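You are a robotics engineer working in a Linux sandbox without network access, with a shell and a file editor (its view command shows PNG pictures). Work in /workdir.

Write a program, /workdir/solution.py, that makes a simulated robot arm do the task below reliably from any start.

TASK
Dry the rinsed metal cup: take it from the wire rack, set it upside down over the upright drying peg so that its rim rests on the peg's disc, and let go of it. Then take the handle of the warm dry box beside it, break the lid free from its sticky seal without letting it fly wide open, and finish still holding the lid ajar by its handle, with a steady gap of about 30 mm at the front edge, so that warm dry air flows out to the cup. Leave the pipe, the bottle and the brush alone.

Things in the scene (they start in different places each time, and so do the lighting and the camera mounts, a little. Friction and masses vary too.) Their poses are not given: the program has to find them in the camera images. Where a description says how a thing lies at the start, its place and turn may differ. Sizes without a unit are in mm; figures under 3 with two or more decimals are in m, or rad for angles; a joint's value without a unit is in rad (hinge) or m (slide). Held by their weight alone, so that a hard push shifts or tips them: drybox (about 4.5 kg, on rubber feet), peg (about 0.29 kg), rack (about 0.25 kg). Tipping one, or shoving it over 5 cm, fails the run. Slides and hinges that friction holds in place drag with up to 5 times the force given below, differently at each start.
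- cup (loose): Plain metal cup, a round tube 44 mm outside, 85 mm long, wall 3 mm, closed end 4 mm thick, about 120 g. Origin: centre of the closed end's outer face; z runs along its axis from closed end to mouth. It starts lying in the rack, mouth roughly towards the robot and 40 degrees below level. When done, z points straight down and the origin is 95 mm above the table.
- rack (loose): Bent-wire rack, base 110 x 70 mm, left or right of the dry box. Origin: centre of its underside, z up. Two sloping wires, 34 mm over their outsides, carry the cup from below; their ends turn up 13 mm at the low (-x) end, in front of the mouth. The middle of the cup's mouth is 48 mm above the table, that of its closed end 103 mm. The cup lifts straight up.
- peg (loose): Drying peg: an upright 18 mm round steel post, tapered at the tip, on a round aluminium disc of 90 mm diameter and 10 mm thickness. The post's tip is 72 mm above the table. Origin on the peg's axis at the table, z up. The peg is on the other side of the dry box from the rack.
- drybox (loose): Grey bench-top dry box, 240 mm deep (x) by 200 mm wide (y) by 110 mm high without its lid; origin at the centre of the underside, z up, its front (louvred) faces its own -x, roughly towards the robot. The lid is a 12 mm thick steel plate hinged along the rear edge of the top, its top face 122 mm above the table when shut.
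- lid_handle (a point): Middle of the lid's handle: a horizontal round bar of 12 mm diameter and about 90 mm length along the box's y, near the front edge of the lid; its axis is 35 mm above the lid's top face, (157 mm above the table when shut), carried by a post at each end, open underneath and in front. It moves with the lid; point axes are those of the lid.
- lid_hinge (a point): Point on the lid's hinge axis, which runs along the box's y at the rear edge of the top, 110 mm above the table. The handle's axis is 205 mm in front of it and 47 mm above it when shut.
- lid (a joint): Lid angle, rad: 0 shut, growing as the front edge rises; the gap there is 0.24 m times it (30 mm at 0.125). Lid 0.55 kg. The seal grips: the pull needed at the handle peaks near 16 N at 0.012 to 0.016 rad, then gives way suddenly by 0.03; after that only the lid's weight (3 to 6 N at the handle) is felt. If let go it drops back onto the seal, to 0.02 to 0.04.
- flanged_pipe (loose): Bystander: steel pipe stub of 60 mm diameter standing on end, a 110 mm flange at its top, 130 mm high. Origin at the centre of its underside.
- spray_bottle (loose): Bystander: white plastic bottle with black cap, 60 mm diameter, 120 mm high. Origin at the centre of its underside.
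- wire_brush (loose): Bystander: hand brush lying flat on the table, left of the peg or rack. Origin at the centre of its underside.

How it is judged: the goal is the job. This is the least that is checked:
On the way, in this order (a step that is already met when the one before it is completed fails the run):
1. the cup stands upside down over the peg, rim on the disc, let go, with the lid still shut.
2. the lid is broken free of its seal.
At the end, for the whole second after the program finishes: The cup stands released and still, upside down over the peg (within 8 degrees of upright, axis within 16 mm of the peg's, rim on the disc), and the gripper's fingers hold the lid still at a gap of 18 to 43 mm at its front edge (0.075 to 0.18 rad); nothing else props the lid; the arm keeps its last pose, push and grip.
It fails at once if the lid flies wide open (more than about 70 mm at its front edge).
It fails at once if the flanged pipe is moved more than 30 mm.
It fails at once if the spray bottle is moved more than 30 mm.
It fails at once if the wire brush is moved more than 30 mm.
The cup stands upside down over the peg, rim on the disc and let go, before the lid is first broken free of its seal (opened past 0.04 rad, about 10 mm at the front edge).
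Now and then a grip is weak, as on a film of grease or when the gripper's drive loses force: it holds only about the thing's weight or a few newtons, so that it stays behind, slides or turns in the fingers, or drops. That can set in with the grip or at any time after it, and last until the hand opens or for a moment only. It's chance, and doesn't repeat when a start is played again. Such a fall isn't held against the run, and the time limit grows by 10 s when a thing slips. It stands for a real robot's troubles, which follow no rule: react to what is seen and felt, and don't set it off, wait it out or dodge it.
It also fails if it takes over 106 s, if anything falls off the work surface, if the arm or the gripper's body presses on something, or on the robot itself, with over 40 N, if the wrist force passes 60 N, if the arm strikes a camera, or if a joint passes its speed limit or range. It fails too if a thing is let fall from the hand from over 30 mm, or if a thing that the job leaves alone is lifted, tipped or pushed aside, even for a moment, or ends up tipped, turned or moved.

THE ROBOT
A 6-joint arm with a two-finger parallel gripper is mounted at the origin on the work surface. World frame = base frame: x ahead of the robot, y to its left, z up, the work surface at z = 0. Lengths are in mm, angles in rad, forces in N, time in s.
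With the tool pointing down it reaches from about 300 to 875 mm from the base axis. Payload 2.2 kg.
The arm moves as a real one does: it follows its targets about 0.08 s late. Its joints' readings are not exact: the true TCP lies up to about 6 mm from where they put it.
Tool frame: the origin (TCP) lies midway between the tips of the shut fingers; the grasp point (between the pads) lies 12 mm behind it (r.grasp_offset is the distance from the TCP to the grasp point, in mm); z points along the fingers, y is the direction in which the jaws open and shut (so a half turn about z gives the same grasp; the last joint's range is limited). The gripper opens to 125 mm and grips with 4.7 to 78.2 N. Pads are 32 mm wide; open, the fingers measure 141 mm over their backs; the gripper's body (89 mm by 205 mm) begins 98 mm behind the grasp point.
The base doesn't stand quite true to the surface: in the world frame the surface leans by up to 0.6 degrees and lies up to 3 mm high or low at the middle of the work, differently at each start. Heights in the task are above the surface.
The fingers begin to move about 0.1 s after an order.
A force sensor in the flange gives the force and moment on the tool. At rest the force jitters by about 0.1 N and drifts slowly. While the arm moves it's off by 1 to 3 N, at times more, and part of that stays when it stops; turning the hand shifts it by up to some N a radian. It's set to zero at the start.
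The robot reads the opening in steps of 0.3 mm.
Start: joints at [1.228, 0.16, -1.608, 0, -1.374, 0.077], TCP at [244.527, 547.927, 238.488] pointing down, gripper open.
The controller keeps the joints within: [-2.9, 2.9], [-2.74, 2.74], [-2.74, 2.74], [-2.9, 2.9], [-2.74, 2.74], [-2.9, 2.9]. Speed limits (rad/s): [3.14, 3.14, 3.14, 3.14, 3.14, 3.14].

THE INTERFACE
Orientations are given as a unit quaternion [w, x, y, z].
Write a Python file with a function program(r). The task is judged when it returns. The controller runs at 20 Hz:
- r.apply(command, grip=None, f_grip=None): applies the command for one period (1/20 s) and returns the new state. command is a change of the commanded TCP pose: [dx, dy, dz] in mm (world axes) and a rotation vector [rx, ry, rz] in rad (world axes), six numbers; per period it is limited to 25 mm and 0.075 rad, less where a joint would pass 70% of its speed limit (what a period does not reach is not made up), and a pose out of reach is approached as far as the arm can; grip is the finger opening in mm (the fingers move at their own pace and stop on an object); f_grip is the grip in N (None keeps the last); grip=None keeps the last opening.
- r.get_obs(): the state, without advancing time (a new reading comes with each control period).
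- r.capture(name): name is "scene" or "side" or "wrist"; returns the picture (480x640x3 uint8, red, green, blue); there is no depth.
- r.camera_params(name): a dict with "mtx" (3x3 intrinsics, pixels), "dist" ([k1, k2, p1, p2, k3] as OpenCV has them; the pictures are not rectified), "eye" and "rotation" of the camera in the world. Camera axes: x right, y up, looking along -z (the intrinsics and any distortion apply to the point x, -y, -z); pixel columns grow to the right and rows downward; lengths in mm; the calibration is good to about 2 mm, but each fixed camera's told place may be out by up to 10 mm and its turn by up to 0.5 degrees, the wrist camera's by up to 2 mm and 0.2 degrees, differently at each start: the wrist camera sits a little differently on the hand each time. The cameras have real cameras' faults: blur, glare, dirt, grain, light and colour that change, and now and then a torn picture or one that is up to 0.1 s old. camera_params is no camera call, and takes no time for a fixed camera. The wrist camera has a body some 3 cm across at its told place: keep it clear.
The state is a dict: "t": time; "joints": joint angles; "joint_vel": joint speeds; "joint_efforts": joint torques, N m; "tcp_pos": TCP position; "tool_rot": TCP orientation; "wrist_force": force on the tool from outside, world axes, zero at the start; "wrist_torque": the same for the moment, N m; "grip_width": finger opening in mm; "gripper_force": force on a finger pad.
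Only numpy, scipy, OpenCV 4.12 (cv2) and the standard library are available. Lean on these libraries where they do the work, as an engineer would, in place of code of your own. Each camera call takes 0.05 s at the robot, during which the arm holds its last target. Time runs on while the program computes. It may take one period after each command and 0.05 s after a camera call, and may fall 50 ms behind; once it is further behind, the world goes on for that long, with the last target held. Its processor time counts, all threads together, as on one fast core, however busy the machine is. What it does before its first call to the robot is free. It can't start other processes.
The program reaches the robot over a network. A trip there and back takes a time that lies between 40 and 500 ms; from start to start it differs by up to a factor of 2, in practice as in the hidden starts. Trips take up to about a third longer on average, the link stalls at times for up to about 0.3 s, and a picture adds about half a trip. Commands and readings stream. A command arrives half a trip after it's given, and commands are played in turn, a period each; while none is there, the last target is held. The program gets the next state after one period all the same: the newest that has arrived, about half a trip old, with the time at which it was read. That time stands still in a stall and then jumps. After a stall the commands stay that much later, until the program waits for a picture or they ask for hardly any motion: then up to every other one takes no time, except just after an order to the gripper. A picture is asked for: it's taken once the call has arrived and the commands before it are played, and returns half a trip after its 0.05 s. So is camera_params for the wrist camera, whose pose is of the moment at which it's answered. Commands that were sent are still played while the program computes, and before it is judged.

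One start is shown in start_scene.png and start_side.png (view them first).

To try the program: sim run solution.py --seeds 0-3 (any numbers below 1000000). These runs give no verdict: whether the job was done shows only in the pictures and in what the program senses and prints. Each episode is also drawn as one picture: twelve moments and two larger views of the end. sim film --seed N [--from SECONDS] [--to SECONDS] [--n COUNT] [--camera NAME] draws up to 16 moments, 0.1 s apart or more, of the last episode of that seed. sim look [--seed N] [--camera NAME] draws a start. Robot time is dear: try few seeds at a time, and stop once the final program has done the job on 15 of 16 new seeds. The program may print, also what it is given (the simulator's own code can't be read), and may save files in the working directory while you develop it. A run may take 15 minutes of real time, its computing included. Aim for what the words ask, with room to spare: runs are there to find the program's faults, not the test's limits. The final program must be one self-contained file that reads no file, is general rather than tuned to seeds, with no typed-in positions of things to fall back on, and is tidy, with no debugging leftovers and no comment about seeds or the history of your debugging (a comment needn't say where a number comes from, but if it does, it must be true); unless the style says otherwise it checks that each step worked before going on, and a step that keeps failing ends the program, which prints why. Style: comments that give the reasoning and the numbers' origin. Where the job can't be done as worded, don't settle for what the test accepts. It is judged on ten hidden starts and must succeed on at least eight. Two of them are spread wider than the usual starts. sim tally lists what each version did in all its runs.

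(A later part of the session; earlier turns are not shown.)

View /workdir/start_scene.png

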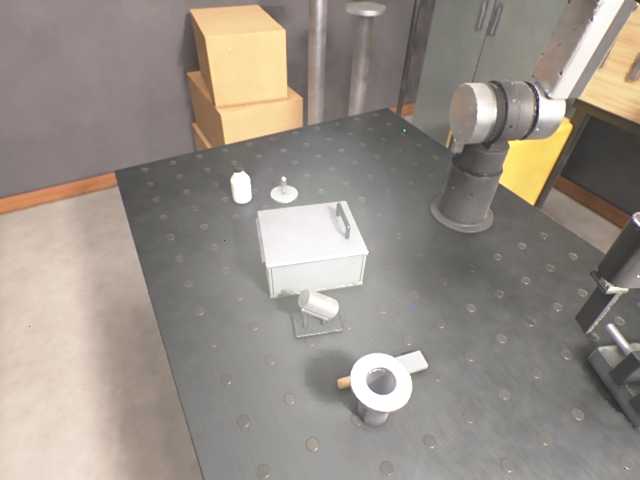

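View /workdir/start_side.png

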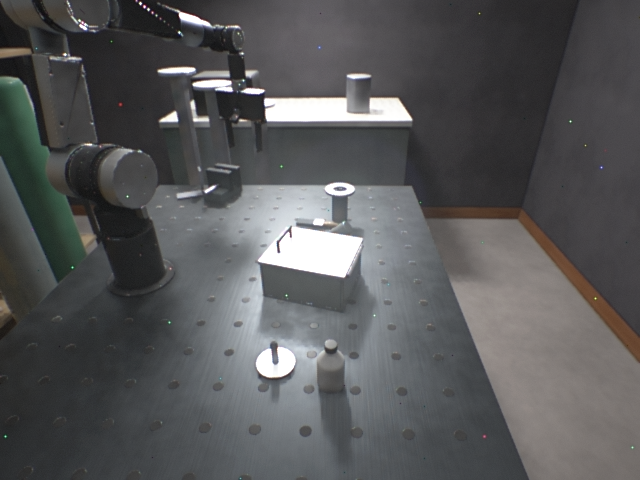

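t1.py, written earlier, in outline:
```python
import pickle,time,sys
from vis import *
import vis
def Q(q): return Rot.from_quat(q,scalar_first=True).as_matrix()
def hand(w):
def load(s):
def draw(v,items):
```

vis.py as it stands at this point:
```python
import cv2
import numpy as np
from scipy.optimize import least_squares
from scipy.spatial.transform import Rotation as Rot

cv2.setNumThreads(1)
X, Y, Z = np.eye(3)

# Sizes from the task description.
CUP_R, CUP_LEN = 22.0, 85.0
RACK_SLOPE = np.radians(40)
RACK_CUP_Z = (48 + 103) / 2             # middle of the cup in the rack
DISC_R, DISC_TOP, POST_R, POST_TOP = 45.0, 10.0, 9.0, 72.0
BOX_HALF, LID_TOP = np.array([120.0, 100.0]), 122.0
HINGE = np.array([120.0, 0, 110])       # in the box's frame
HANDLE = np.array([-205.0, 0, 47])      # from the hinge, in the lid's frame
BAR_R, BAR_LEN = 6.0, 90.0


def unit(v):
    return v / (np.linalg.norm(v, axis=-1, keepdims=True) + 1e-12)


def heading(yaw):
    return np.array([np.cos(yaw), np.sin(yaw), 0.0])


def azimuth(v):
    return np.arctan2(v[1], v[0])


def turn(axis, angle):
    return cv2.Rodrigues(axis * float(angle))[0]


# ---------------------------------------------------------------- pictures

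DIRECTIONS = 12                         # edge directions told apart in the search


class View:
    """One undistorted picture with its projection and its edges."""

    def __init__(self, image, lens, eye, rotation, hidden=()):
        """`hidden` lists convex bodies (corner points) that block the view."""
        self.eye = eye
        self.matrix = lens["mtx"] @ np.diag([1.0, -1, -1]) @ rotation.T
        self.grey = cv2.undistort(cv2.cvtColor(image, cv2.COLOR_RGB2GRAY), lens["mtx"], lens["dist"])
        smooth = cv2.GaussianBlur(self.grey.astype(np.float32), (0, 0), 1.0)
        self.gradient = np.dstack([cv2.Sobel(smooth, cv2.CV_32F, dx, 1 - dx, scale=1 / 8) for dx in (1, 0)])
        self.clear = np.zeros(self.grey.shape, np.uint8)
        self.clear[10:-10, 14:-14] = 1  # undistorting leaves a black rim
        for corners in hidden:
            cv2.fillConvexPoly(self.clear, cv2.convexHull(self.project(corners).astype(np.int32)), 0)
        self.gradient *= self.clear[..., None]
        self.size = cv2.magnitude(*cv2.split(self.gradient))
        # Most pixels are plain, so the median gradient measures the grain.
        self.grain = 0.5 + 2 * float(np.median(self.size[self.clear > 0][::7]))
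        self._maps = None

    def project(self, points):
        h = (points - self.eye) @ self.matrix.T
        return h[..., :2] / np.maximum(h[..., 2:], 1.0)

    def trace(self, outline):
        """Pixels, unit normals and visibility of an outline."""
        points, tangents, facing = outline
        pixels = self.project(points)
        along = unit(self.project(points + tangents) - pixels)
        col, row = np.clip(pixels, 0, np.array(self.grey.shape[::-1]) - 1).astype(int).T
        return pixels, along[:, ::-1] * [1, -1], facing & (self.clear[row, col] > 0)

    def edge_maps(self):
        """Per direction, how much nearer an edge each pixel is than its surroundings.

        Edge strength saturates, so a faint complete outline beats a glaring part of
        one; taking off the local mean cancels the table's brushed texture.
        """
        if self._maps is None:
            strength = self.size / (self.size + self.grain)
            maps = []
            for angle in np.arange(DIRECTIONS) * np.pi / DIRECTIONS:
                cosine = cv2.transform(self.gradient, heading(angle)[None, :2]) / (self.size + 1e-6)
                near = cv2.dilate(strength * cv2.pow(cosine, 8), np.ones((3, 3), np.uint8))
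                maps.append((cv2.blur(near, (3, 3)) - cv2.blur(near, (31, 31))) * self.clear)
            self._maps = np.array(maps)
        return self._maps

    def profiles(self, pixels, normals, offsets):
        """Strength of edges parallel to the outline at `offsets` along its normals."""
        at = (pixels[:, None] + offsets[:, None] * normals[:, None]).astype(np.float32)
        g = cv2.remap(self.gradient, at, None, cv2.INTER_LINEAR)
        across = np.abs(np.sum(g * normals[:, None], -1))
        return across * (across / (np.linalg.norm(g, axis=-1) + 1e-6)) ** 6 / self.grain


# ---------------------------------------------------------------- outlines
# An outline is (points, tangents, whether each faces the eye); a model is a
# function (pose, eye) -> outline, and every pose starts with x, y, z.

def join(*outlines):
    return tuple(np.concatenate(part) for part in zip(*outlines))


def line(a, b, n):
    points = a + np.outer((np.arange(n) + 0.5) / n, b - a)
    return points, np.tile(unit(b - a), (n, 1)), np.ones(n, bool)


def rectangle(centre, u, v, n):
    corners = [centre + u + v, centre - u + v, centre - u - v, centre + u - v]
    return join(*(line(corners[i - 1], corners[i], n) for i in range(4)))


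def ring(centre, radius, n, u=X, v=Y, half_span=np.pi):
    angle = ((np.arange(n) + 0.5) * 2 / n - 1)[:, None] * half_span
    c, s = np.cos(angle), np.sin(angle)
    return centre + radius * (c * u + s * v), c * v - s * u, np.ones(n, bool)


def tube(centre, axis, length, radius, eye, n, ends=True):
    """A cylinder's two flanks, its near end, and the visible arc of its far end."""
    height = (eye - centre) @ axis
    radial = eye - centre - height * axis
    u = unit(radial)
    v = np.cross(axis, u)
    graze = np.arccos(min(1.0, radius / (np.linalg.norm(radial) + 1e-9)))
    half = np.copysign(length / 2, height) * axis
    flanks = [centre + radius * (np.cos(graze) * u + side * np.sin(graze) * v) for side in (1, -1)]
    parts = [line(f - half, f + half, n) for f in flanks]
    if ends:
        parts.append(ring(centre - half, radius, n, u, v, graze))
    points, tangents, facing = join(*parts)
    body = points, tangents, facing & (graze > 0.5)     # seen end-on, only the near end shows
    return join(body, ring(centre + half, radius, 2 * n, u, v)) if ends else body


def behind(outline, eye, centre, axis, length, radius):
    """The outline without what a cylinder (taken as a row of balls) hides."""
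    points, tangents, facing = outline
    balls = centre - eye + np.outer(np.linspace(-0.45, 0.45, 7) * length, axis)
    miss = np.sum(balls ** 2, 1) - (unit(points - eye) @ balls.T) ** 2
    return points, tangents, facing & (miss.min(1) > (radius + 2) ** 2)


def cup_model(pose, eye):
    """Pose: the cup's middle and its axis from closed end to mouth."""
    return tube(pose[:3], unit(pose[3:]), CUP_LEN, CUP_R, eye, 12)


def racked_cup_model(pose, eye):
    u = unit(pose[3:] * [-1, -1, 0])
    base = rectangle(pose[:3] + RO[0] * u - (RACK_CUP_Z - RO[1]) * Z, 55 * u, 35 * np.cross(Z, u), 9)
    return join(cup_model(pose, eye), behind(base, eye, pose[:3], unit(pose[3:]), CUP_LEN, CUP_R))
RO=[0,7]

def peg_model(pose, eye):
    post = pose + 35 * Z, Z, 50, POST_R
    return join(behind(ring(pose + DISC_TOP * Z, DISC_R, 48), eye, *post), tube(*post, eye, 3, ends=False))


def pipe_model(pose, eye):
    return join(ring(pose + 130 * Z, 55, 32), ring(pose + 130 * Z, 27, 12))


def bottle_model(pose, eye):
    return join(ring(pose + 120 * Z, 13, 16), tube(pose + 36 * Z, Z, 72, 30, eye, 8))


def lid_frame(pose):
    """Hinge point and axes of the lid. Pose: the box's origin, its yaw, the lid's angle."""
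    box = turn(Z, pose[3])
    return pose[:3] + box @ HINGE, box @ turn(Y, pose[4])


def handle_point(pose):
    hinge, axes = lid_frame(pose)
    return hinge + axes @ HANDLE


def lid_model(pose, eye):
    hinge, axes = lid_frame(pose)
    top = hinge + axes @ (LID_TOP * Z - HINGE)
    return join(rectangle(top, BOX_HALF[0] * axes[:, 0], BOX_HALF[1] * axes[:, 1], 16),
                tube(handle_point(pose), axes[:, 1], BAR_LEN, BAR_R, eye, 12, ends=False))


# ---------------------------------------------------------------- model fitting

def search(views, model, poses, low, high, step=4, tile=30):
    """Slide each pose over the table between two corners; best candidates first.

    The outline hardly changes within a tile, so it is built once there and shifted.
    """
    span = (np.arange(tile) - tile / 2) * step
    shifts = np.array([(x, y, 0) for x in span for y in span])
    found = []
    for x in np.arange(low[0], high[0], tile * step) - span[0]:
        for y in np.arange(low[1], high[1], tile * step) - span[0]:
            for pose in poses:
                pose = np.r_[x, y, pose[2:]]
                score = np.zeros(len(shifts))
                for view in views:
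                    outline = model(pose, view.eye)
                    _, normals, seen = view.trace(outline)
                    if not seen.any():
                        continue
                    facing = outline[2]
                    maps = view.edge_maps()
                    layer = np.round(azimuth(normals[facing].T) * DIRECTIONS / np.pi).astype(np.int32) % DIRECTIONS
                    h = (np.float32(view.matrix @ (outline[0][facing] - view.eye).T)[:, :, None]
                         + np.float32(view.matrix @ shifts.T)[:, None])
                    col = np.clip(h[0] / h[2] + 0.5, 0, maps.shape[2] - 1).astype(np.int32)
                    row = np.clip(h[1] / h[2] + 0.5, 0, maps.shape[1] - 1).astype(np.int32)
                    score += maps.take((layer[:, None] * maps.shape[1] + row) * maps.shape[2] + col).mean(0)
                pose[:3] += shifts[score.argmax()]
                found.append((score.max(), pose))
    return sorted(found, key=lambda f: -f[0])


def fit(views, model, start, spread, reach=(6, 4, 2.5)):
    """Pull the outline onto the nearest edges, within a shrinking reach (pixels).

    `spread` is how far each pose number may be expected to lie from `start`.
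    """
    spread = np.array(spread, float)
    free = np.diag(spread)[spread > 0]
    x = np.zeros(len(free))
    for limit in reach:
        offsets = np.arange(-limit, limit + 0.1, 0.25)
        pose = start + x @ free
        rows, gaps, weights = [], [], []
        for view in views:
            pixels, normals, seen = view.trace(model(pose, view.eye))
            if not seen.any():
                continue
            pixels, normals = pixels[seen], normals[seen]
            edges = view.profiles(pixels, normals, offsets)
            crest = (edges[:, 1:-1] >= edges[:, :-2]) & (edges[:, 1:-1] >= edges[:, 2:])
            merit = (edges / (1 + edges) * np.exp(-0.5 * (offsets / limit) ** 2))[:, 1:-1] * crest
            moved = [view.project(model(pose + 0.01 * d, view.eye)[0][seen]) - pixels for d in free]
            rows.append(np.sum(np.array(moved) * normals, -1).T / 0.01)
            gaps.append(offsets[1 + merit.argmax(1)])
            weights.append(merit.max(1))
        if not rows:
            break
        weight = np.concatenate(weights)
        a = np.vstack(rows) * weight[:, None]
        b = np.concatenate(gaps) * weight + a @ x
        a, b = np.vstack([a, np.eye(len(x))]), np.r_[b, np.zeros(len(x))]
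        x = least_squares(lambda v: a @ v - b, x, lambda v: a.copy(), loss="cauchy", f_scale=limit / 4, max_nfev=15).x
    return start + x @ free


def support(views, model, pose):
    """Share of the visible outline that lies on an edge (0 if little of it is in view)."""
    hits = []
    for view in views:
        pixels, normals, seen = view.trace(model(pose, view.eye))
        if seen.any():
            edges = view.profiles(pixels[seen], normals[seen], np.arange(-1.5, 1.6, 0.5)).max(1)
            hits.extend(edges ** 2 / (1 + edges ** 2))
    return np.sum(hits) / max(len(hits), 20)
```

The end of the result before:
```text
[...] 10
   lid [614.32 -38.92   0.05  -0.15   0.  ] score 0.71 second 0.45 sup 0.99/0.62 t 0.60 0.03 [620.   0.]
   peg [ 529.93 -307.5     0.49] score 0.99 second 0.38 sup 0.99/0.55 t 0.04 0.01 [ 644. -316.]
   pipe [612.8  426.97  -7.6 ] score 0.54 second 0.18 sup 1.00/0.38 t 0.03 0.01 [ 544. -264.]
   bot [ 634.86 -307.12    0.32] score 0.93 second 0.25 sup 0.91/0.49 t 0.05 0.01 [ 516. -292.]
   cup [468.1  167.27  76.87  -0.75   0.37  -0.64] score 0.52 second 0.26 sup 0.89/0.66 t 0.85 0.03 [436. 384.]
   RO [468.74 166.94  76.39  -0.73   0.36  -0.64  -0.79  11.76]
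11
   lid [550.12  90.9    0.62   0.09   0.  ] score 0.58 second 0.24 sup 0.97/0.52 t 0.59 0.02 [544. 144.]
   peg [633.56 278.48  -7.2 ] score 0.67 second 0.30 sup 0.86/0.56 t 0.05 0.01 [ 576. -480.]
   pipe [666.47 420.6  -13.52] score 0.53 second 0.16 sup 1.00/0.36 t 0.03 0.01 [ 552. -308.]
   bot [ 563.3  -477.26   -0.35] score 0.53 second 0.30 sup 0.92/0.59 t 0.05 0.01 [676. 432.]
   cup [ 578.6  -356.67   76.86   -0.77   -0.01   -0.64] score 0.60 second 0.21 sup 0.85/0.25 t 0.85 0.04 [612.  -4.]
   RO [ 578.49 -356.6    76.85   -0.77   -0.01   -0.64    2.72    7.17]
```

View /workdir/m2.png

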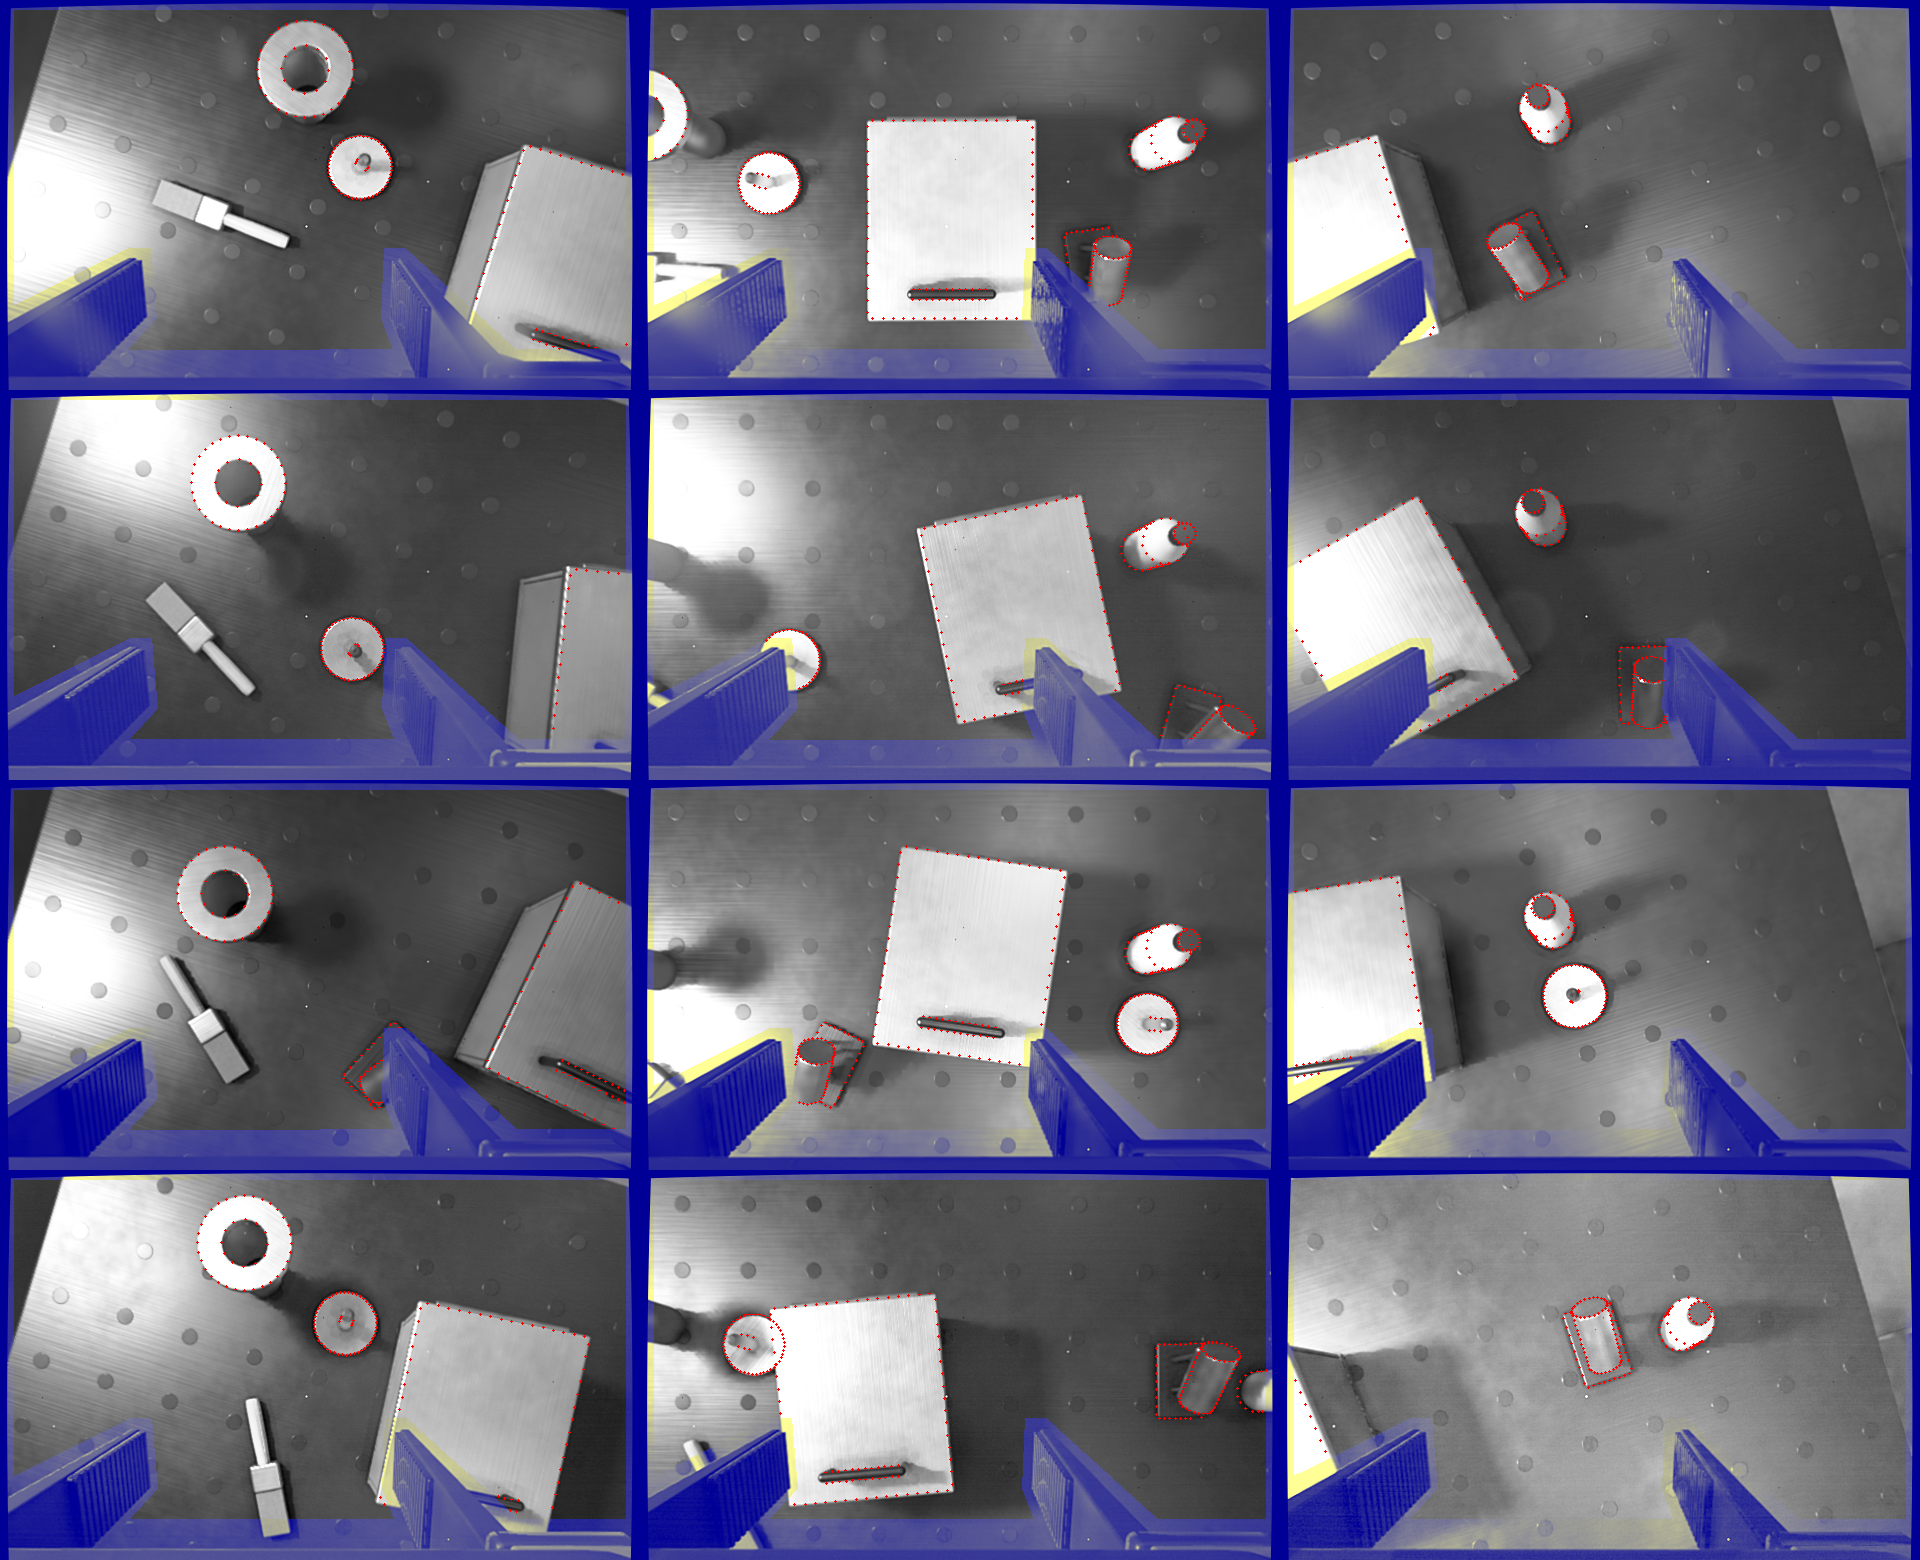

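```bash
cd /workdir; cat > t2.py <<'E'
from t1 import *
for s in range(12):
    V=load(s)
    p=fit(V,lid_model,search(V,lid_model,[np.array([0,0,0,a,0]) for a in np.arange(-.9,.91,.06)],(440,-240),(800,240))[0][1],[10,10,3,.1,0])
    def m(p,eye):
        hinge, axes = lid_frame(p)
        top = hinge + axes @ (LID_TOP * Z - HINGE+p[5]*X)
        return join(rectangle(top, p[6] * axes[:, 0], p[7] * axes[:, 1], 16),tube(handle_point(p), axes[:, 1], 80, BAR_R, eye, 12, ends=False))
    pp=search(V,pipe_model,[np.zeros(3)],(300,-600),(1000,600))[0][1]
    print(fit(V,m,np.r_[p,0,120,100],[10,10,5,.1,0,5,5,5],(6,6,4,3,2)), fit(V,lambda p,e:join(ring(p[:3]+130*Z,55,32),ring(p[:3]+130*Z,p[3],12)),np.r_[pp,27],[10,10,5,5]))
E
python3 t2.py
```

```text
[ 558.7  -106.72    3.76   -0.44    0.     -1.99  121.66  102.31] [691.42 379.06   1.93  26.6 ]
[596.68  23.37   0.03  -0.14   0.     0.15 122.72 101.42] [690.3  372.04  -6.1   27.29]
[544.95 -94.72   0.14  -0.61   0.    -0.83 120.82 101.58] [603.53 401.05  -7.78  27.58]
[574.55  16.38  -1.13   0.24   0.    -0.43 121.11 101.86] [618.1  446.01 -11.18  27.69]
[591.45 -82.18   4.24  -0.57   0.    -1.67 120.14 102.06] [689.05 312.76  -2.74  26.93]
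[570.74  -4.4   -0.62  -0.55   0.    -1.21 120.95 102.11] [647.35 392.36  -5.57  27.33]
[ 496.96 -115.92    3.35   -0.58    0.     -1.47  121.98  101.56] [727.35 277.78  -1.48  27.11]
[570.12 -15.76   4.14  -0.49   0.    -1.57 120.57 101.51] [642.13 461.32  -3.78  27.45]
[561.9  -18.05   0.87   0.     0.    -0.84 121.29 101.96] [687.57 352.61  -1.84  26.86]
[ 562.55 -100.18   -0.2     0.21    0.     -1.25  121.36  101.72] [641.65 420.5  -12.3   27.39]
[614.46 -40.73   0.45  -0.15   0.    -1.3  120.46 101.88] [613.03 427.39  -8.44  27.73]
[550.14  90.99  -0.33   0.09   0.    -0.65 120.95 100.53] [666.53 420.62 -13.66  27.09]
```

```bash
cd /workdir; python3 - <<'E'
s=open('vis.py').read()
s='''"""Set the cup upside down over the drying peg, then hold the dry box's lid ajar.

Things are found by matching their known outlines to the edges in wrist-camera
pictures: first over the whole table, then close up. The fixed cameras are not
used: they suffer from glare and may be 10 mm out, whereas the wrist camera
shares the arm's position error, which therefore cancels near the target.
Units: mm, rad, N, s.
"""
import copy

'''+s
s=s.replace("pose[:3] + RO[0] * u - (RACK_CUP_Z - RO[1]) * Z","pose[:3] - (RACK_CUP_Z - RACK_BASE_TOP) * Z").replace("RO=[0,7]\n","\n")
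s=s.replace('''BAR_R, BAR_LEN = 6.0, 90.0
''','''BAR_R, BAR_LEN = 6.0, 90.0
PIPE_R, PIPE_TOP, BOTTLE_R, BOTTLE_TOP = 55.0, 130.0, 30.0, 120.0
AJAR = 0.125                            # lid angle that makes the 30 mm gap
PERIOD = 0.05
START_JOINTS = np.array([1.228, 0.16, -1.608, 0, -1.374, 0.077])
WIDE_OPEN = 125.0

# Sizes the description leaves out, estimated from wrist pictures.
LID_OVERHANG = 2.0                      # at the front and the sides
RACK_BASE_TOP, PIPE_BORE_R, BOTTLE_CAP_R, BOTTLE_SHOULDER = 8.0, 27.0, 13.0, 72.0


class Failure(Exception):
    """A step did not work, even when tried again."""
''')
s=s.replace("ring(pose + 130 * Z, 55, 32), ring(pose + 130 * Z, 27, 12)","ring(pose + PIPE_TOP * Z, PIPE_R, 32), ring(pose + PIPE_TOP * Z, PIPE_BORE_R, 12)")
s=s.replace("ring(pose + 120 * Z, 13, 16), tube(pose + 36 * Z, Z, 72, 30, eye, 8)","ring(pose + BOTTLE_TOP * Z, BOTTLE_CAP_R, 16),\n                tube(pose + BOTTLE_SHOULDER / 2 * Z, Z, BOTTLE_SHOULDER, BOTTLE_R, eye, 8)")
s=s.replace('''(LID_TOP * Z - HINGE)
    return join(rectangle(top, BOX_HALF[0] * axes[:, 0], BOX_HALF[1] * axes[:, 1], 16),''','''(LID_TOP * Z - HINGE - LID_OVERHANG / 2 * X)
    half = BOX_HALF + [LID_OVERHANG / 2, LID_OVERHANG]
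    return join(rectangle(top, half[0] * axes[:, 0], half[1] * axes[:, 1], 16),''')
s=s.replace('''    def project(self, points):''','''    def in_frame(self, origin, axes):
        """The same picture, for points given in another frame."""
        view = copy.copy(self)
        view.eye, view.matrix = (self.eye - origin) @ axes, self.matrix @ axes
        return view

    def project(self, points):''')
s+='''

# ---------------------------------------------------------------- the arm

# Each joint's axis and the link after it, fitted to logged joint angles and TCP poses.
CHAIN = [(Z, [0, 15.86, 339.56]), (Y, [0, 0, 404.13]), (-Y, [0, 0, 544.37]),
         (Z, [0, -61.81, 0]), (-Y, [0, 0, 0]), (Z, [0, 0, 393.43])]
# Inside the joint ranges, and short of the stretched elbow and the straight wrist.
JOINT_BOUNDS = np.array([[-2.0, -1.4, -2.55, -1.7, -2.55, -2.75], [2.0, 0.9, -0.35, 1.7, -0.35, 2.75]])


def forward(joints):
    position, axes = np.zeros(3), turn(Z, 0)
    for (axis, link), angle in zip(CHAIN, joints):
        axes = axes @ turn(axis, angle)
        position = position + axes @ link
    return position, axes @ turn(Z, np.pi)


def inverse(position, axes):
    """Joint angles for a TCP pose, or None if it is out of comfortable reach."""
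    def error(joints):
        p, a = forward(joints)
        return np.r_[(p - position) / 400, (a - axes).ravel()]

    twist = (azimuth(position) - azimuth(axes[:, 0]) + np.pi) % (2 * np.pi) - np.pi
    guess = [azimuth(position), 0.2, -1.7, 0, -1.3, np.clip(twist, -2.6, 2.6)]
    result = least_squares(error, guess, bounds=JOINT_BOUNDS, max_nfev=20, gtol=1e-6)
    return result.x if result.cost < 1e-6 else None


def pointing_down(yaw, lean=0.0):
    """Tool axes with x (the camera's side) towards `yaw` and the fingers leaning that way."""
    return turn(Z, yaw) @ turn(Y, -lean) @ turn(X, np.pi)


def eased(steps):
    """Fractions 0..1 with a soft start and stop, since the arm is springy."""
    return 0.5 - 0.5 * np.cos(np.linspace(0, np.pi, steps + 1)[1:])


class Arm:
    """Motion, touch and wrist pictures. `position` and `axes` are the commanded TCP pose."""

    def __init__(self, robot):
        self.robot = robot
        self.position, self.axes = forward(START_JOINTS)
        self.lens = robot.camera_params("wrist")
        self.state = robot.get_obs()
        position, axes = self.measured()
        self.camera_at = (self.lens["eye"] - position) @ axes
        self.camera_axes = axes.T @ Rot.from_quat(self.lens["rotation"], scalar_first=True).as_matrix()

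    def measured(self):
        return np.array(self.state["tcp_pos"]), Rot.from_quat(self.state["tool_rot"], scalar_first=True).as_matrix()

    @property
    def width(self):
        return self.state["grip_width"]

    def step(self, position, axes, **gripper):
        command = np.r_[position - self.position, Rot.from_matrix(axes @ self.axes.T).as_rotvec()]
        self.state = self.robot.apply(command, **gripper)
        self.position, self.axes = position, axes

    def hold(self, seconds):
        """Stand still; returns the mean wrist force."""
        forces = []
        for _ in range(round(seconds / PERIOD)):
            self.step(self.position, self.axes)
            forces.append(self.state["wrist_force"])
        return np.mean(forces, 0)

    def move(self, position, axes=None, speed=450.0, watch=None):
        """Move in a straight line with the given top speed, calling `watch` every period.

        The hand turns as it would if the joints moved evenly, which keeps the wrist
        inside its range and (at 1.4 rad/s) under the speed at which commands get cut.
        """
        axes = self.axes if axes is None else axes
        origin, first, last = self.position, inverse(self.position, self.axes), inverse(position, axes)
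        if first is None or last is None:
            raise Failure(f"the arm cannot reach {np.round(position)}")
        turning = not np.allclose(axes, self.axes)
        seconds = np.pi / 2 * max(np.linalg.norm(position - origin) / speed, np.abs(last - first).max() / 1.4, 0.3)
        for s in eased(int(seconds / PERIOD) + 1):
            between = forward(first + s * (last - first))[1] if turning and s < 1 else axes
            self.step(origin + s * (position - origin), between)
            if watch:
                watch()

    def settle(self):
        """Wait until the (delayed) readings show the arm at rest on its target."""
        for _ in range(50):
            self.hold(PERIOD)
            if np.linalg.norm(self.measured()[0] - self.position) < 2 and np.abs(self.state["joint_vel"]).max() < 0.03:
                return
        raise Failure("the arm does not arrive where it is sent")

    def grip(self, opening, force=None):
        """Work the fingers and wait until they have arrived or stopped on something."""
        self.step(self.position, self.axes, grip=opening, f_grip=force)
        start, width, since = self.width, self.width, self.state["t"]
        while abs(self.width - opening) > 2:
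            self.hold(PERIOD)
            if abs(self.width - width) > 0.5:
                width, since = self.width, self.state["t"]
            if self.state["t"] - since > (1.2 if width == start else 0.3):
                break

    def look(self):
        self.settle()
        image = self.robot.capture("wrist")
        self.state = self.robot.get_obs()
        position, axes = self.measured()
        # The hand's own image, with a small margin: the finger rail and both fingers.
        hand = [[(x, y, -110) for x in (-45, 19) for y in (-150, 150)]]
        hand += [[(x, side * (self.width / 2 + y), z) for x in (-18, 18) for z, back in ((2, 8), (-110, 14))
                  for y in (-2, back)] for side in (1, -1)]
        return View(image, self.lens, position + axes @ self.camera_at, axes @ self.camera_axes,
                    [position + np.array(part) @ axes.T for part in hand])

    def vantage(self, target, axes, distance):
        """TCP position from which `target` shows just above the open fingers."""
        return target - axes @ (self.camera_at + distance * unit(np.array([-0.1, -0.08, 1])))

    def look_at(self, target, axes, distance):
        self.move(self.vantage(target, axes, distance), axes)
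        return self.look()

    def feel_down(self, depth, speed, rest_force, limit, watch):
        """Lower the hand by up to `depth`; True if something pushed back with `limit`."""
        steps = max(1, round(depth / speed / PERIOD))
        for _ in range(steps):
            self.step(self.position - depth / steps * Z, self.axes)
            watch()
            if self.state["wrist_force"][2] - rest_force[2] > limit:
                return True
        return False


# ---------------------------------------------------------------- clearance

def hand_points(opening):
    """Points over the fingers, the gripper's body and the camera, in the tool frame."""
    def block(xs, ys, zs):
        return np.stack(np.meshgrid(xs, ys, zs), -1).reshape(-1, 3)

    back = opening / 2 + 8
    return np.vstack([block([-16, 0, 16], [-back, back], np.linspace(0, -100, 9)),
                      block(np.linspace(-45, 45, 5), np.linspace(-103, 103, 11), [-110, -135, -160, -190]),
                      block([55, 88], [8, 40], [-188, -222])])


def clearance(points, obstacles):
    """Least distance to upright prisms (centre, yaw, half sizes, rounding radius, top)."""
    least = np.inf
    for centre, yaw, half, radius, top in obstacles:
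        beside = np.abs((points - centre) @ turn(Z, yaw))[:, :2] - half
        beside = np.linalg.norm(np.maximum(beside, 0), axis=1) - radius
        least = min(least, np.hypot(np.maximum(beside, 0), np.maximum(points[:, 2] - top, 0)).min())
    return least
'''
open('base.py','w').write(s)
E
cat > task.py <<'E'


# ---------------------------------------------------------------- the job

LEVEL_VIEW = 0.2            # the lean at which the tilted wrist camera looks straight down
SURVEY = [(400, 340), (440, 115), (440, -115), (400, -340)]     # TCP stops that cover the reachable table
SURVEY_Z, TRAVEL_Z = 420.0, 270.0       # at TRAVEL_Z a held cup clears the handle, the tallest thing
TABLE = (280, -600), (880, 600)
SEEN = 0.6                  # support above which a fitted outline is believed
CUP_OPENING, CUP_FORCE = 72.0, 40.0
BAR_OPENING, BAR_FORCE = 50.0, 70.0
# The grip frame (columns, in the tool frame) has the plane in which a held cup can slip as its x-y plane.
GRIP_FRAME = np.array([X, Z, -Y]).T


class Slipped(Exception):
    """The thing in the fingers has moved or is gone."""


class Job:
    def __init__(self, robot):
        self.arm = Arm(robot)
        self.grasp_offset = robot.grasp_offset

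    # ------------------------------------------------------------ finding things

    def survey(self):
        views = []
        for x, y in SURVEY[::1 if self.arm.position[1] > 0 else -1]:
            self.arm.move(np.array([x, y, SURVEY_Z]), pointing_down(y / 1000, LEVEL_VIEW))
            views.append(self.arm.look())
        return views

    def find_things(self):
        def find(name, model, poses, area, spread):
            pose = fit(views, model, search(views, model, poses, *area)[0][1], spread)
            log(name, pose, [support([view], model, pose) for view in views])
            if max(support([view], model, pose) for view in views) < SEEN:
                raise Failure(f"the {name} is not to be seen")
            return pose

        views = self.first_views = self.survey()
        upright, loose = [np.zeros(3)], [10, 10, 3]
        yaws = np.linspace(-1.2, 1.2, 41)       # box and rack both face the robot roughly
        self.lid = find("dry box", lid_model, [np.array([0, 0, 0, yaw, 0]) for yaw in yaws],
                        ((400, -240), (760, 240)), loose + [0.1, 0])
        self.peg = find("peg", peg_model, upright, TABLE, loose)
        self.pipe = find("pipe", pipe_model, upright, TABLE, loose)
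        self.bottle = find("bottle", bottle_model, upright, TABLE, loose)
        area = np.array(TABLE, float)           # the rack is across the box from the peg
        area[int(self.peg[1] > self.lid[1]), 1] = self.lid[1]
        axes = [-np.cos(RACK_SLOPE) * heading(yaw) - np.sin(RACK_SLOPE) * Z for yaw in yaws[::2]]
        self.rack = find("cup", racked_cup_model, [np.r_[0, 0, RACK_CUP_Z, axis] for axis in axes],
                         area, loose + [0.1, 0.1, 0.02])
        for v in views: show(v, (lid_model, self.lid), (peg_model, self.peg), (racked_cup_model, self.rack), (pipe_model, self.pipe), (bottle_model, self.bottle))

    def obstacles(self):
        handle = handle_point(self.lid)
        return [(self.lid[:3], self.lid[3], BOX_HALF, 5, LID_TOP + self.lid[2]),
                (handle, self.lid[3], [0, BAR_LEN / 2], BAR_R, handle[2] + BAR_R),
                (self.pipe, 0, [0, 0], PIPE_R, PIPE_TOP), (self.bottle, 0, [0, 0], BOTTLE_R, BOTTLE_TOP)]

    def rise(self, watch=None):
        if self.arm.position[2] < TRAVEL_Z - 1:
            self.arm.move(np.r_[self.arm.position[:2], TRAVEL_Z], speed=300, watch=watch)

    # ------------------------------------------------------------ the cup

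    def choose(self, options, obstacles):
        """The reachable (cost, position, axes) that is cheapest, counting tight spots as dear."""
        hand = hand_points(CUP_OPENING)
        rated = [(clearance(position + hand @ axes.T, obstacles), cost, position, axes)
                 for cost, position, axes in options]
        for room, c, position, axes in sorted(rated, key=lambda o: o[1] + max(0, 25 - o[0]) / 10):
            if room > 6 and all(inverse(np.r_[position[:2], z], axes) is not None for z in (position[2], TRAVEL_Z)):
                log("choose", room, c, position, inverse(position, axes))
                return position, axes
        raise Failure("there is no room for the hand")

    def plan_grasp(self, cup):
        """Jaws level and across the cup at its centre of mass, 5 mm from its middle."""
        axis = unit(cup[3:])
        options = []
        for lean in np.radians(np.arange(5, 41, 5)):
            axes = pointing_down(azimuth(-axis), -lean)
            options.append((abs(lean - 0.5), cup[:3] - 7 * axis + self.grasp_offset * axes[:, 2], axes))
        return self.choose(options, self.obstacles())

    def check_cup_held(self):
        if abs(self.arm.width - 2 * CUP_R) > 5:
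            raise Slipped("the cup is not between the fingers")

    def cup_in_hand(self, view, held):
        position, axes = self.arm.measured()
        view = view.in_frame(position, axes @ GRIP_FRAME)
        new = fit([view], cup_model, held, [3, 3, 1.5, 0.03, 0.03, 0], (12, 8, 4, 2.5))
        log("held", new, support([view], cup_model, new), self.arm.width, self.arm.state["gripper_force"], self.arm.state["wrist_force"])
        show(view, (cup_model, new))
        return new

    def pick(self, cup):
        arm = self.arm
        views = [arm.look_at(cup[:3], pointing_down(azimuth(-cup[3:]), LEVEL_VIEW), 400)]
        spread = [5, 5, 5, 0.05, 0.05, 0.01]
        cup = fit(views, racked_cup_model, cup, spread, (8, 5, 3))
        log("cup1", cup, support(views, cup_model, cup))
        position, axes = self.plan_grasp(cup)
        arm.move(position + 100 * Z, axes)
        views.append(arm.look())
        cup = fit(views, cup_model, cup, spread, (8, 5, 3))
        log("cup2", cup, support(views, cup_model, cup))
        log("cup3", fit(views[1:], cup_model, cup, spread))
        for v in views: show(v, (racked_cup_model, cup))
        position, axes = self.plan_grasp(cup)
        arm.grip(CUP_OPENING)
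        arm.move(position, axes, speed=120)
        arm.settle()
        log("at cup", arm.state["wrist_force"])
        arm.grip(0, CUP_FORCE)
        self.check_cup_held()
        frame = axes @ GRIP_FRAME
        held = np.r_[(cup[:3] - position) @ frame, unit(cup[3:]) @ frame]
        log("plan", held)
        held = self.cup_in_hand(arm.look(), held)
        arm.move(position + 25 * Z, speed=50, watch=self.check_cup_held)
        return self.cup_in_hand(arm.look(), held)

    def plan_place(self, held):
        middle, axis = GRIP_FRAME @ held[:3], GRIP_FRAME @ held[3:]
        options = []
        for swing in np.radians(np.arange(-165, 181, 15)):
            axes = pointing_down(azimuth(self.peg) + swing, -np.arctan2(axis[0], axis[2]))
            options.append((abs(swing) / 2, self.peg + (DISC_TOP + CUP_LEN / 2) * Z - axes @ middle, axes))
        return self.choose(options, self.obstacles())

    def place(self, held):
        arm, watch = self.arm, self.check_cup_held
        self.rise(watch)
        position, axes = self.plan_place(held)
        short = position - 75 * unit(axes[:, 0] * [1, 1, 0])
        arm.move(np.r_[short[:2], TRAVEL_Z], axes, 350, watch)
        view = arm.look()
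        held = self.cup_in_hand(view, held)
        self.peg = fit([view], peg_model, self.peg, [5, 5, 1], (8, 5, 3))
        log("peg", self.peg, support([view], peg_model, self.peg)); show(view, (peg_model, self.peg))
        position, axes = self.plan_place(held)
        arm.move(np.r_[position[:2], TRAVEL_Z], axes, 200, watch)
        arm.move(position + 72 * Z, axes, 200, watch)
        view = arm.look()
        self.cup_in_hand(view, held)
        log("peg2", fit([view], peg_model, self.peg, [5, 5, 1], (8, 5, 3)))
        rest = arm.hold(0.3)
        for depth, speed in ((20, 12), (42, 30), (22, 6)):
            if arm.feel_down(depth, speed, rest, 4, watch):
                break
        log("contact", arm.measured()[0] - position, arm.position - position, arm.state["wrist_force"] - rest)
        arm.step(np.r_[arm.position[:2], arm.measured()[0][2]], axes)
        log(arm.hold(0.4) - rest, arm.state["wrist_force"] - rest)
        arm.grip(CUP_OPENING)
        arm.move(arm.position + 100 * Z, speed=150)
        arm.grip(WIDE_OPEN)
        view = arm.look()
        cup = fit([view], cup_model, np.r_[self.peg + 52.5 * Z, -Z], [5, 5, 5, 0.05, 0.05, 0], (12, 8, 4, 2.5))
        log("placed", cup, support([view], cup_model, cup)); show(view, (cup_model, cup), (peg_model, self.peg))
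        self.rise()

    # ------------------------------------------------------------ the lid

    def hand_on_handle(self, angle):
        """TCP pose with the jaws across the bar, which lies 18 mm in from the fingertips."""
        lid = np.r_[self.lid[:4], angle]
        axes = lid_frame(lid)[1] @ pointing_down(np.pi / 2)
        return handle_point(lid) + 18 * axes[:, 2], axes

    def open_lid(self):
        arm = self.arm
        position, axes = self.hand_on_handle(0)
        views = [arm.look_at(handle_point(self.lid) + 60 * heading(self.lid[3]), axes, 380)]
        self.lid = fit(views, lid_model, self.lid, [5, 5, 5, 0.03, 0], (8, 5, 3))
        log("lid1", self.lid, support(views, lid_model, self.lid)); show(views[0], (lid_model, self.lid))
        position, axes = self.hand_on_handle(0)
        arm.move(position + 60 * Z, axes)
        views = [arm.look()]
        self.lid = fit(views, lid_model, self.lid, [5, 5, 5, 0.03, 0], (8, 5, 3))
        log("lid2", self.lid, support(views, lid_model, self.lid)); show(views[0], (lid_model, self.lid))
        position, axes = self.hand_on_handle(0)
        arm.grip(BAR_OPENING)
        arm.move(position, axes, 100)
        arm.settle()
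        rest = arm.hold(0.3)
        arm.grip(0, BAR_FORCE)
        log("bar", arm.width, arm.state["gripper_force"], arm.hold(0.2) - rest)
        for k in range(2):
            view = arm.look()
            lid = fit([view], lid_model, np.r_[self.lid[:4], k * AJAR], [1, 1, 0, 0.005, 0.03], (8, 5, 3))
            log("lid", lid, support([view], lid_model, lid), arm.hold(0.3) - rest); show(view, (lid_model, lid))
            if k: break
            for s in eased(70):
                arm.step(*self.hand_on_handle(s * AJAR))
                TRACE.append(np.r_[s * AJAR, (arm.state["wrist_force"] - rest) @ turn(Z, self.lid[3]), arm.measured()[0] - position, arm.width])
        log(np.array(TRACE)[::5])


def program(r):
    try:
        job = Job(r)
        job.find_things()
        job.place(job.pick(job.rack))
        job.open_lid()
    except (Failure, Slipped) as failure:
        print("Stopped:", failure)
E
cat > devtail.py <<'E'

import pickle, os
np.set_printoptions(precision=3, suppress=True, linewidth=170)
SHOTS=[];TRACE=[];G={};RAW=[]
def log(*a): print('%.1f'%G['r'].get_obs()['t'],*[np.round(x,3) if isinstance(x,(float,list)) else x for x in a])
def show(v,*items):
    im=cv2.cvtColor(v.grey,cv2.COLOR_GRAY2BGR); im[v.clear==0,0]//=2
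    for m,p in items:
        px,n,seen=v.trace(m(p,v.eye))
        for q in px[seen]: cv2.circle(im,tuple(int(c) for c in np.round(q)),1,(0,0,255),-1)
    cv2.putText(im,'%.1f'%G['r'].get_obs()['t'],(20,30),0,.7,(0,255,0),2)
    SHOTS.append(im[:390])
_look=Arm.look
def _l(self):
    v=_look(self); w=copy.copy(v); RAW.append((dict(w.__dict__),dict(self.state))); return v
Arm.look=_l
_program=program
def program(r):
    G['r']=r
    try: _program(r)
    finally:
        key=int(abs(r.camera_params('scene')['eye'][0])*1000); log('key',key)
        S=SHOTS+[np.zeros_like(SHOTS[0])]*(-len(SHOTS)%4)
        cv2.imwrite(f'/workdir/d/{key}.jpg',np.vstack([np.hstack(S[i:i+4]) for i in range(0,len(S),4)]))
        pickle.dump([({k:x for k,x in d.items() if k not in('gradient','size')},s) for d,s in RAW],open(f'/workdir/d/{key}.pkl','wb'))
E
cat base.py task.py devtail.py > dev.py; python3 -c "
from dev import *
import time
print(forward(START_JOINTS));t=time.time();print(inverse(*forward(START_JOINTS)),time.time()-t)"; sim run dev.py --seeds 0-1
```

```text
(array([244.292, 547.804, 238.441]), array([[ 0.408,  0.913, -0.   ],
       [ 0.913, -0.408, -0.   ],
       [-0.   ,  0.   , -1.   ]]))
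[ 1.228  0.16  -1.608 -0.    -1.374  0.077] 0.004164695739746094
seed 0: ran (45.96 s, 2.89 s of it while the program computed)
  peaks (forces smoothed over 0.04 s; joint_speed as a share of its limit): {'wrist_N': 12.84, 'joint_speed': 0.4}
  printed:
    7.5 dry box [ 557.507 -106.614    4.32    -0.436    0.   ] [0.842 0.941 0.995 0.729]
    7.6 peg [ 436.511 -286.391    5.665] [0.    0.937 0.897 0.974]
    7.7 pipe [690.96  378.639   1.743] [0.995 0.993 0.    0.   ]
    7.8 bottle [ 573.435 -329.616    5.369] [0.    0.893 0.925 0.938]
    9.1 cup [551.553 308.446  78.758  -0.677   0.413  -0.642] [0.905 0.822 0.729 0.   ]
    12.2 cup1 [552.645 309.875  74.966  -0.696   0.419  -0.641] 0.946
    12.2 choose 26.472 0.151 [553.984 309.07   68.497] [ 0.405  0.578 -1.417  0.287 -1.365  0.856]
    14.1 cup2 [552.038 309.598  76.412  -0.685   0.412  -0.642] 0.892
    14.1 cup3 [549.144 311.477  71.263  -0.694   0.42   -0.641]
    14.1 choose 27.963 0.151 [553.345 308.812  69.988] [ 0.405  0.574 -1.419  0.287 -1.366  0.857]
    16.1 at cup [  5.792 -10.335  -3.538]
    16.9 plan [-3.631 -5.515  0.    -0.519  0.855  0.   ]
    17.3 held [-7.761  0.986  0.75  -0.524  0.852  0.   ] 0.943 43.928 39.999 [  5.907 -10.226  -2.776]
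    18.6 held [-7.923  1.633  0.657 -0.525  0.851  0.   ] 0.957 43.928 39.998 [  5.8   -10.608  -4.378]
    19.5 choose 23.754 0.131 [ 441.892 -288.859   63.715] [-0.613 -0.255 -2.442  0.36  -0.447 -0.579]
    22.9 held [-5.849 -3.968 -0.239 -0.507  0.857  0.   ] 0.821 43.928 39.999 [ 6.274 -8.161  2.614]
    22.9 peg [ 433.103 -286.196    5.699] 0.23
    22.9 choose 41.504 0.262 [ 440.158 -286.382   57.759] [-0.755 -0.153 -2.339  0.598 -0.616 -1.129]
    25.4 held [-5.601 -1.554 -0.202 -0.491  0.863  0.   ] 0.326 43.928 39.999 [ 5.963 -6.443  2.819]
    25.4 peg2 [ 435.936 -287.697    5.696]
    32.4 contact [ 0.326  0.069 -9.017] [  0.   0. -12.] [-0.378  0.375  2.221]
    32.9 [-1.467  1.055 10.272] [-2.375  1.677 15.525]
    35.4 placed [ 414.957 -297.183  147.19    -0.002   -0.      -1.   ] 0.793
    37.5 lid1 [ 558.379 -106.9      3.417   -0.435    0.   ] 0.996
    38.8 lid2 [ 558.778 -106.111    0.358   -0.432    0.   ] 0.995
    42.0 bar 20.23 54.937 [ 4.397 -5.254 -5.391]
    Stopped: the arm does not arrive where it is sent
    44.5 key 878955
seed 1: ran (50.28 s, 2.57 s of it while the program computed)
  peaks (forces smoothed over 0.04 s; joint_speed as a share of its limit): {'wrist_N': 11.41, 'joint_speed': 0.44}
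  printed:
    8.8 dry box [596.525  23.547   2.241  -0.146   0.   ] [0.972 0.99  0.991 0.996]
    9.0 peg [ 596.476 -199.854    0.881] [0.    0.952 0.995 0.998]
    9.0 pipe [690.573 370.901  -4.591] [0.984 0.996 0.    0.   ]
    9.1 bottle [ 644.423 -409.194    2.986] [0.    0.    0.805 0.949]
    10.2 cup [558.284 367.199  73.119  -0.721   0.167  -0.644] [0.809 0.782 0.    0.   ]
    13.7 cup1 [559.531 368.936  69.475  -0.744   0.163  -0.643] 0.898
    13.7 choose 27.488 0.238 [561.848 368.429  62.883] [ 0.543  0.655 -1.306  0.183 -1.376  0.706]
    15.7 cup2 [558.971 368.693  71.353  -0.753   0.164  -0.643] 0.918
    15.7 cup3 [556.959 369.309  67.626  -0.77    0.168  -0.642]
    15.7 choose 29.333 0.238 [561.316 368.183  64.728] [ 0.543  0.652 -1.307  0.182 -1.379  0.705]
    18.1 at cup [-5.429  0.013  0.073]
    19.0 plan [-4.032 -5.778  0.    -0.576  0.817  0.   ]
    19.6 held [-5.967 -3.6    1.803 -0.582  0.813  0.   ] 0.85 43.928 39.999 [-4.877 -0.899  1.689]
    21.2 held [-6.266 -3.072  1.862 -0.584  0.812  0.   ] 0.89 43.928 40.0 [-5.824 -0.414 -1.693]
    22.1 choose 44.884 0.262 [ 603.589 -200.31    54.547] [-0.516  0.114 -2.112  0.797 -0.566 -1.328]
    25.7 held [-6.213 -2.636  2.059 -0.586  0.811  0.   ] 0.874 43.928 40.0 [-6.594 -0.998 -4.115]
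    25.7 peg [ 602.903 -201.212    0.896] 0.189
    25.7 choose 45.755 0.262 [ 609.762 -201.912   54.897] [-0.514  0.128 -2.098  0.799 -0.566 -1.328]
    28.4 held [-6.448 -2.234  2.086 -0.587  0.81   0.   ] 0.976 43.928 40.0 [-6.221 -1.518 -4.233]
    28.4 peg2 [ 602.484 -198.135    0.915]
    35.2 contact [ 0.678 -0.    -7.811] [  0.      0.    -10.795] [-1.087  0.378  4.492]
    35.7 [-1.439  0.857 10.246] [0.236 0.647 5.099]
    38.6 placed [ 602.99  -202.753   44.939   -0.002   -0.014   -1.   ] 0.953
    41.1 lid1 [594.417  22.242  -4.493  -0.149   0.   ] 0.977
    42.7 lid2 [595.533  21.987  -3.187  -0.147   0.   ] 0.985
    46.2 bar 19.363 61.758 [ 5.248  1.738 -3.117]
    Stopped: the arm does not arrive where it is sent
    48.7 key 889661
seed 0 drawn, picture: /workdir/pics/film_15_0.png
seed 1 drawn, picture: /workdir/pics/film_15_1.png
2 run
```

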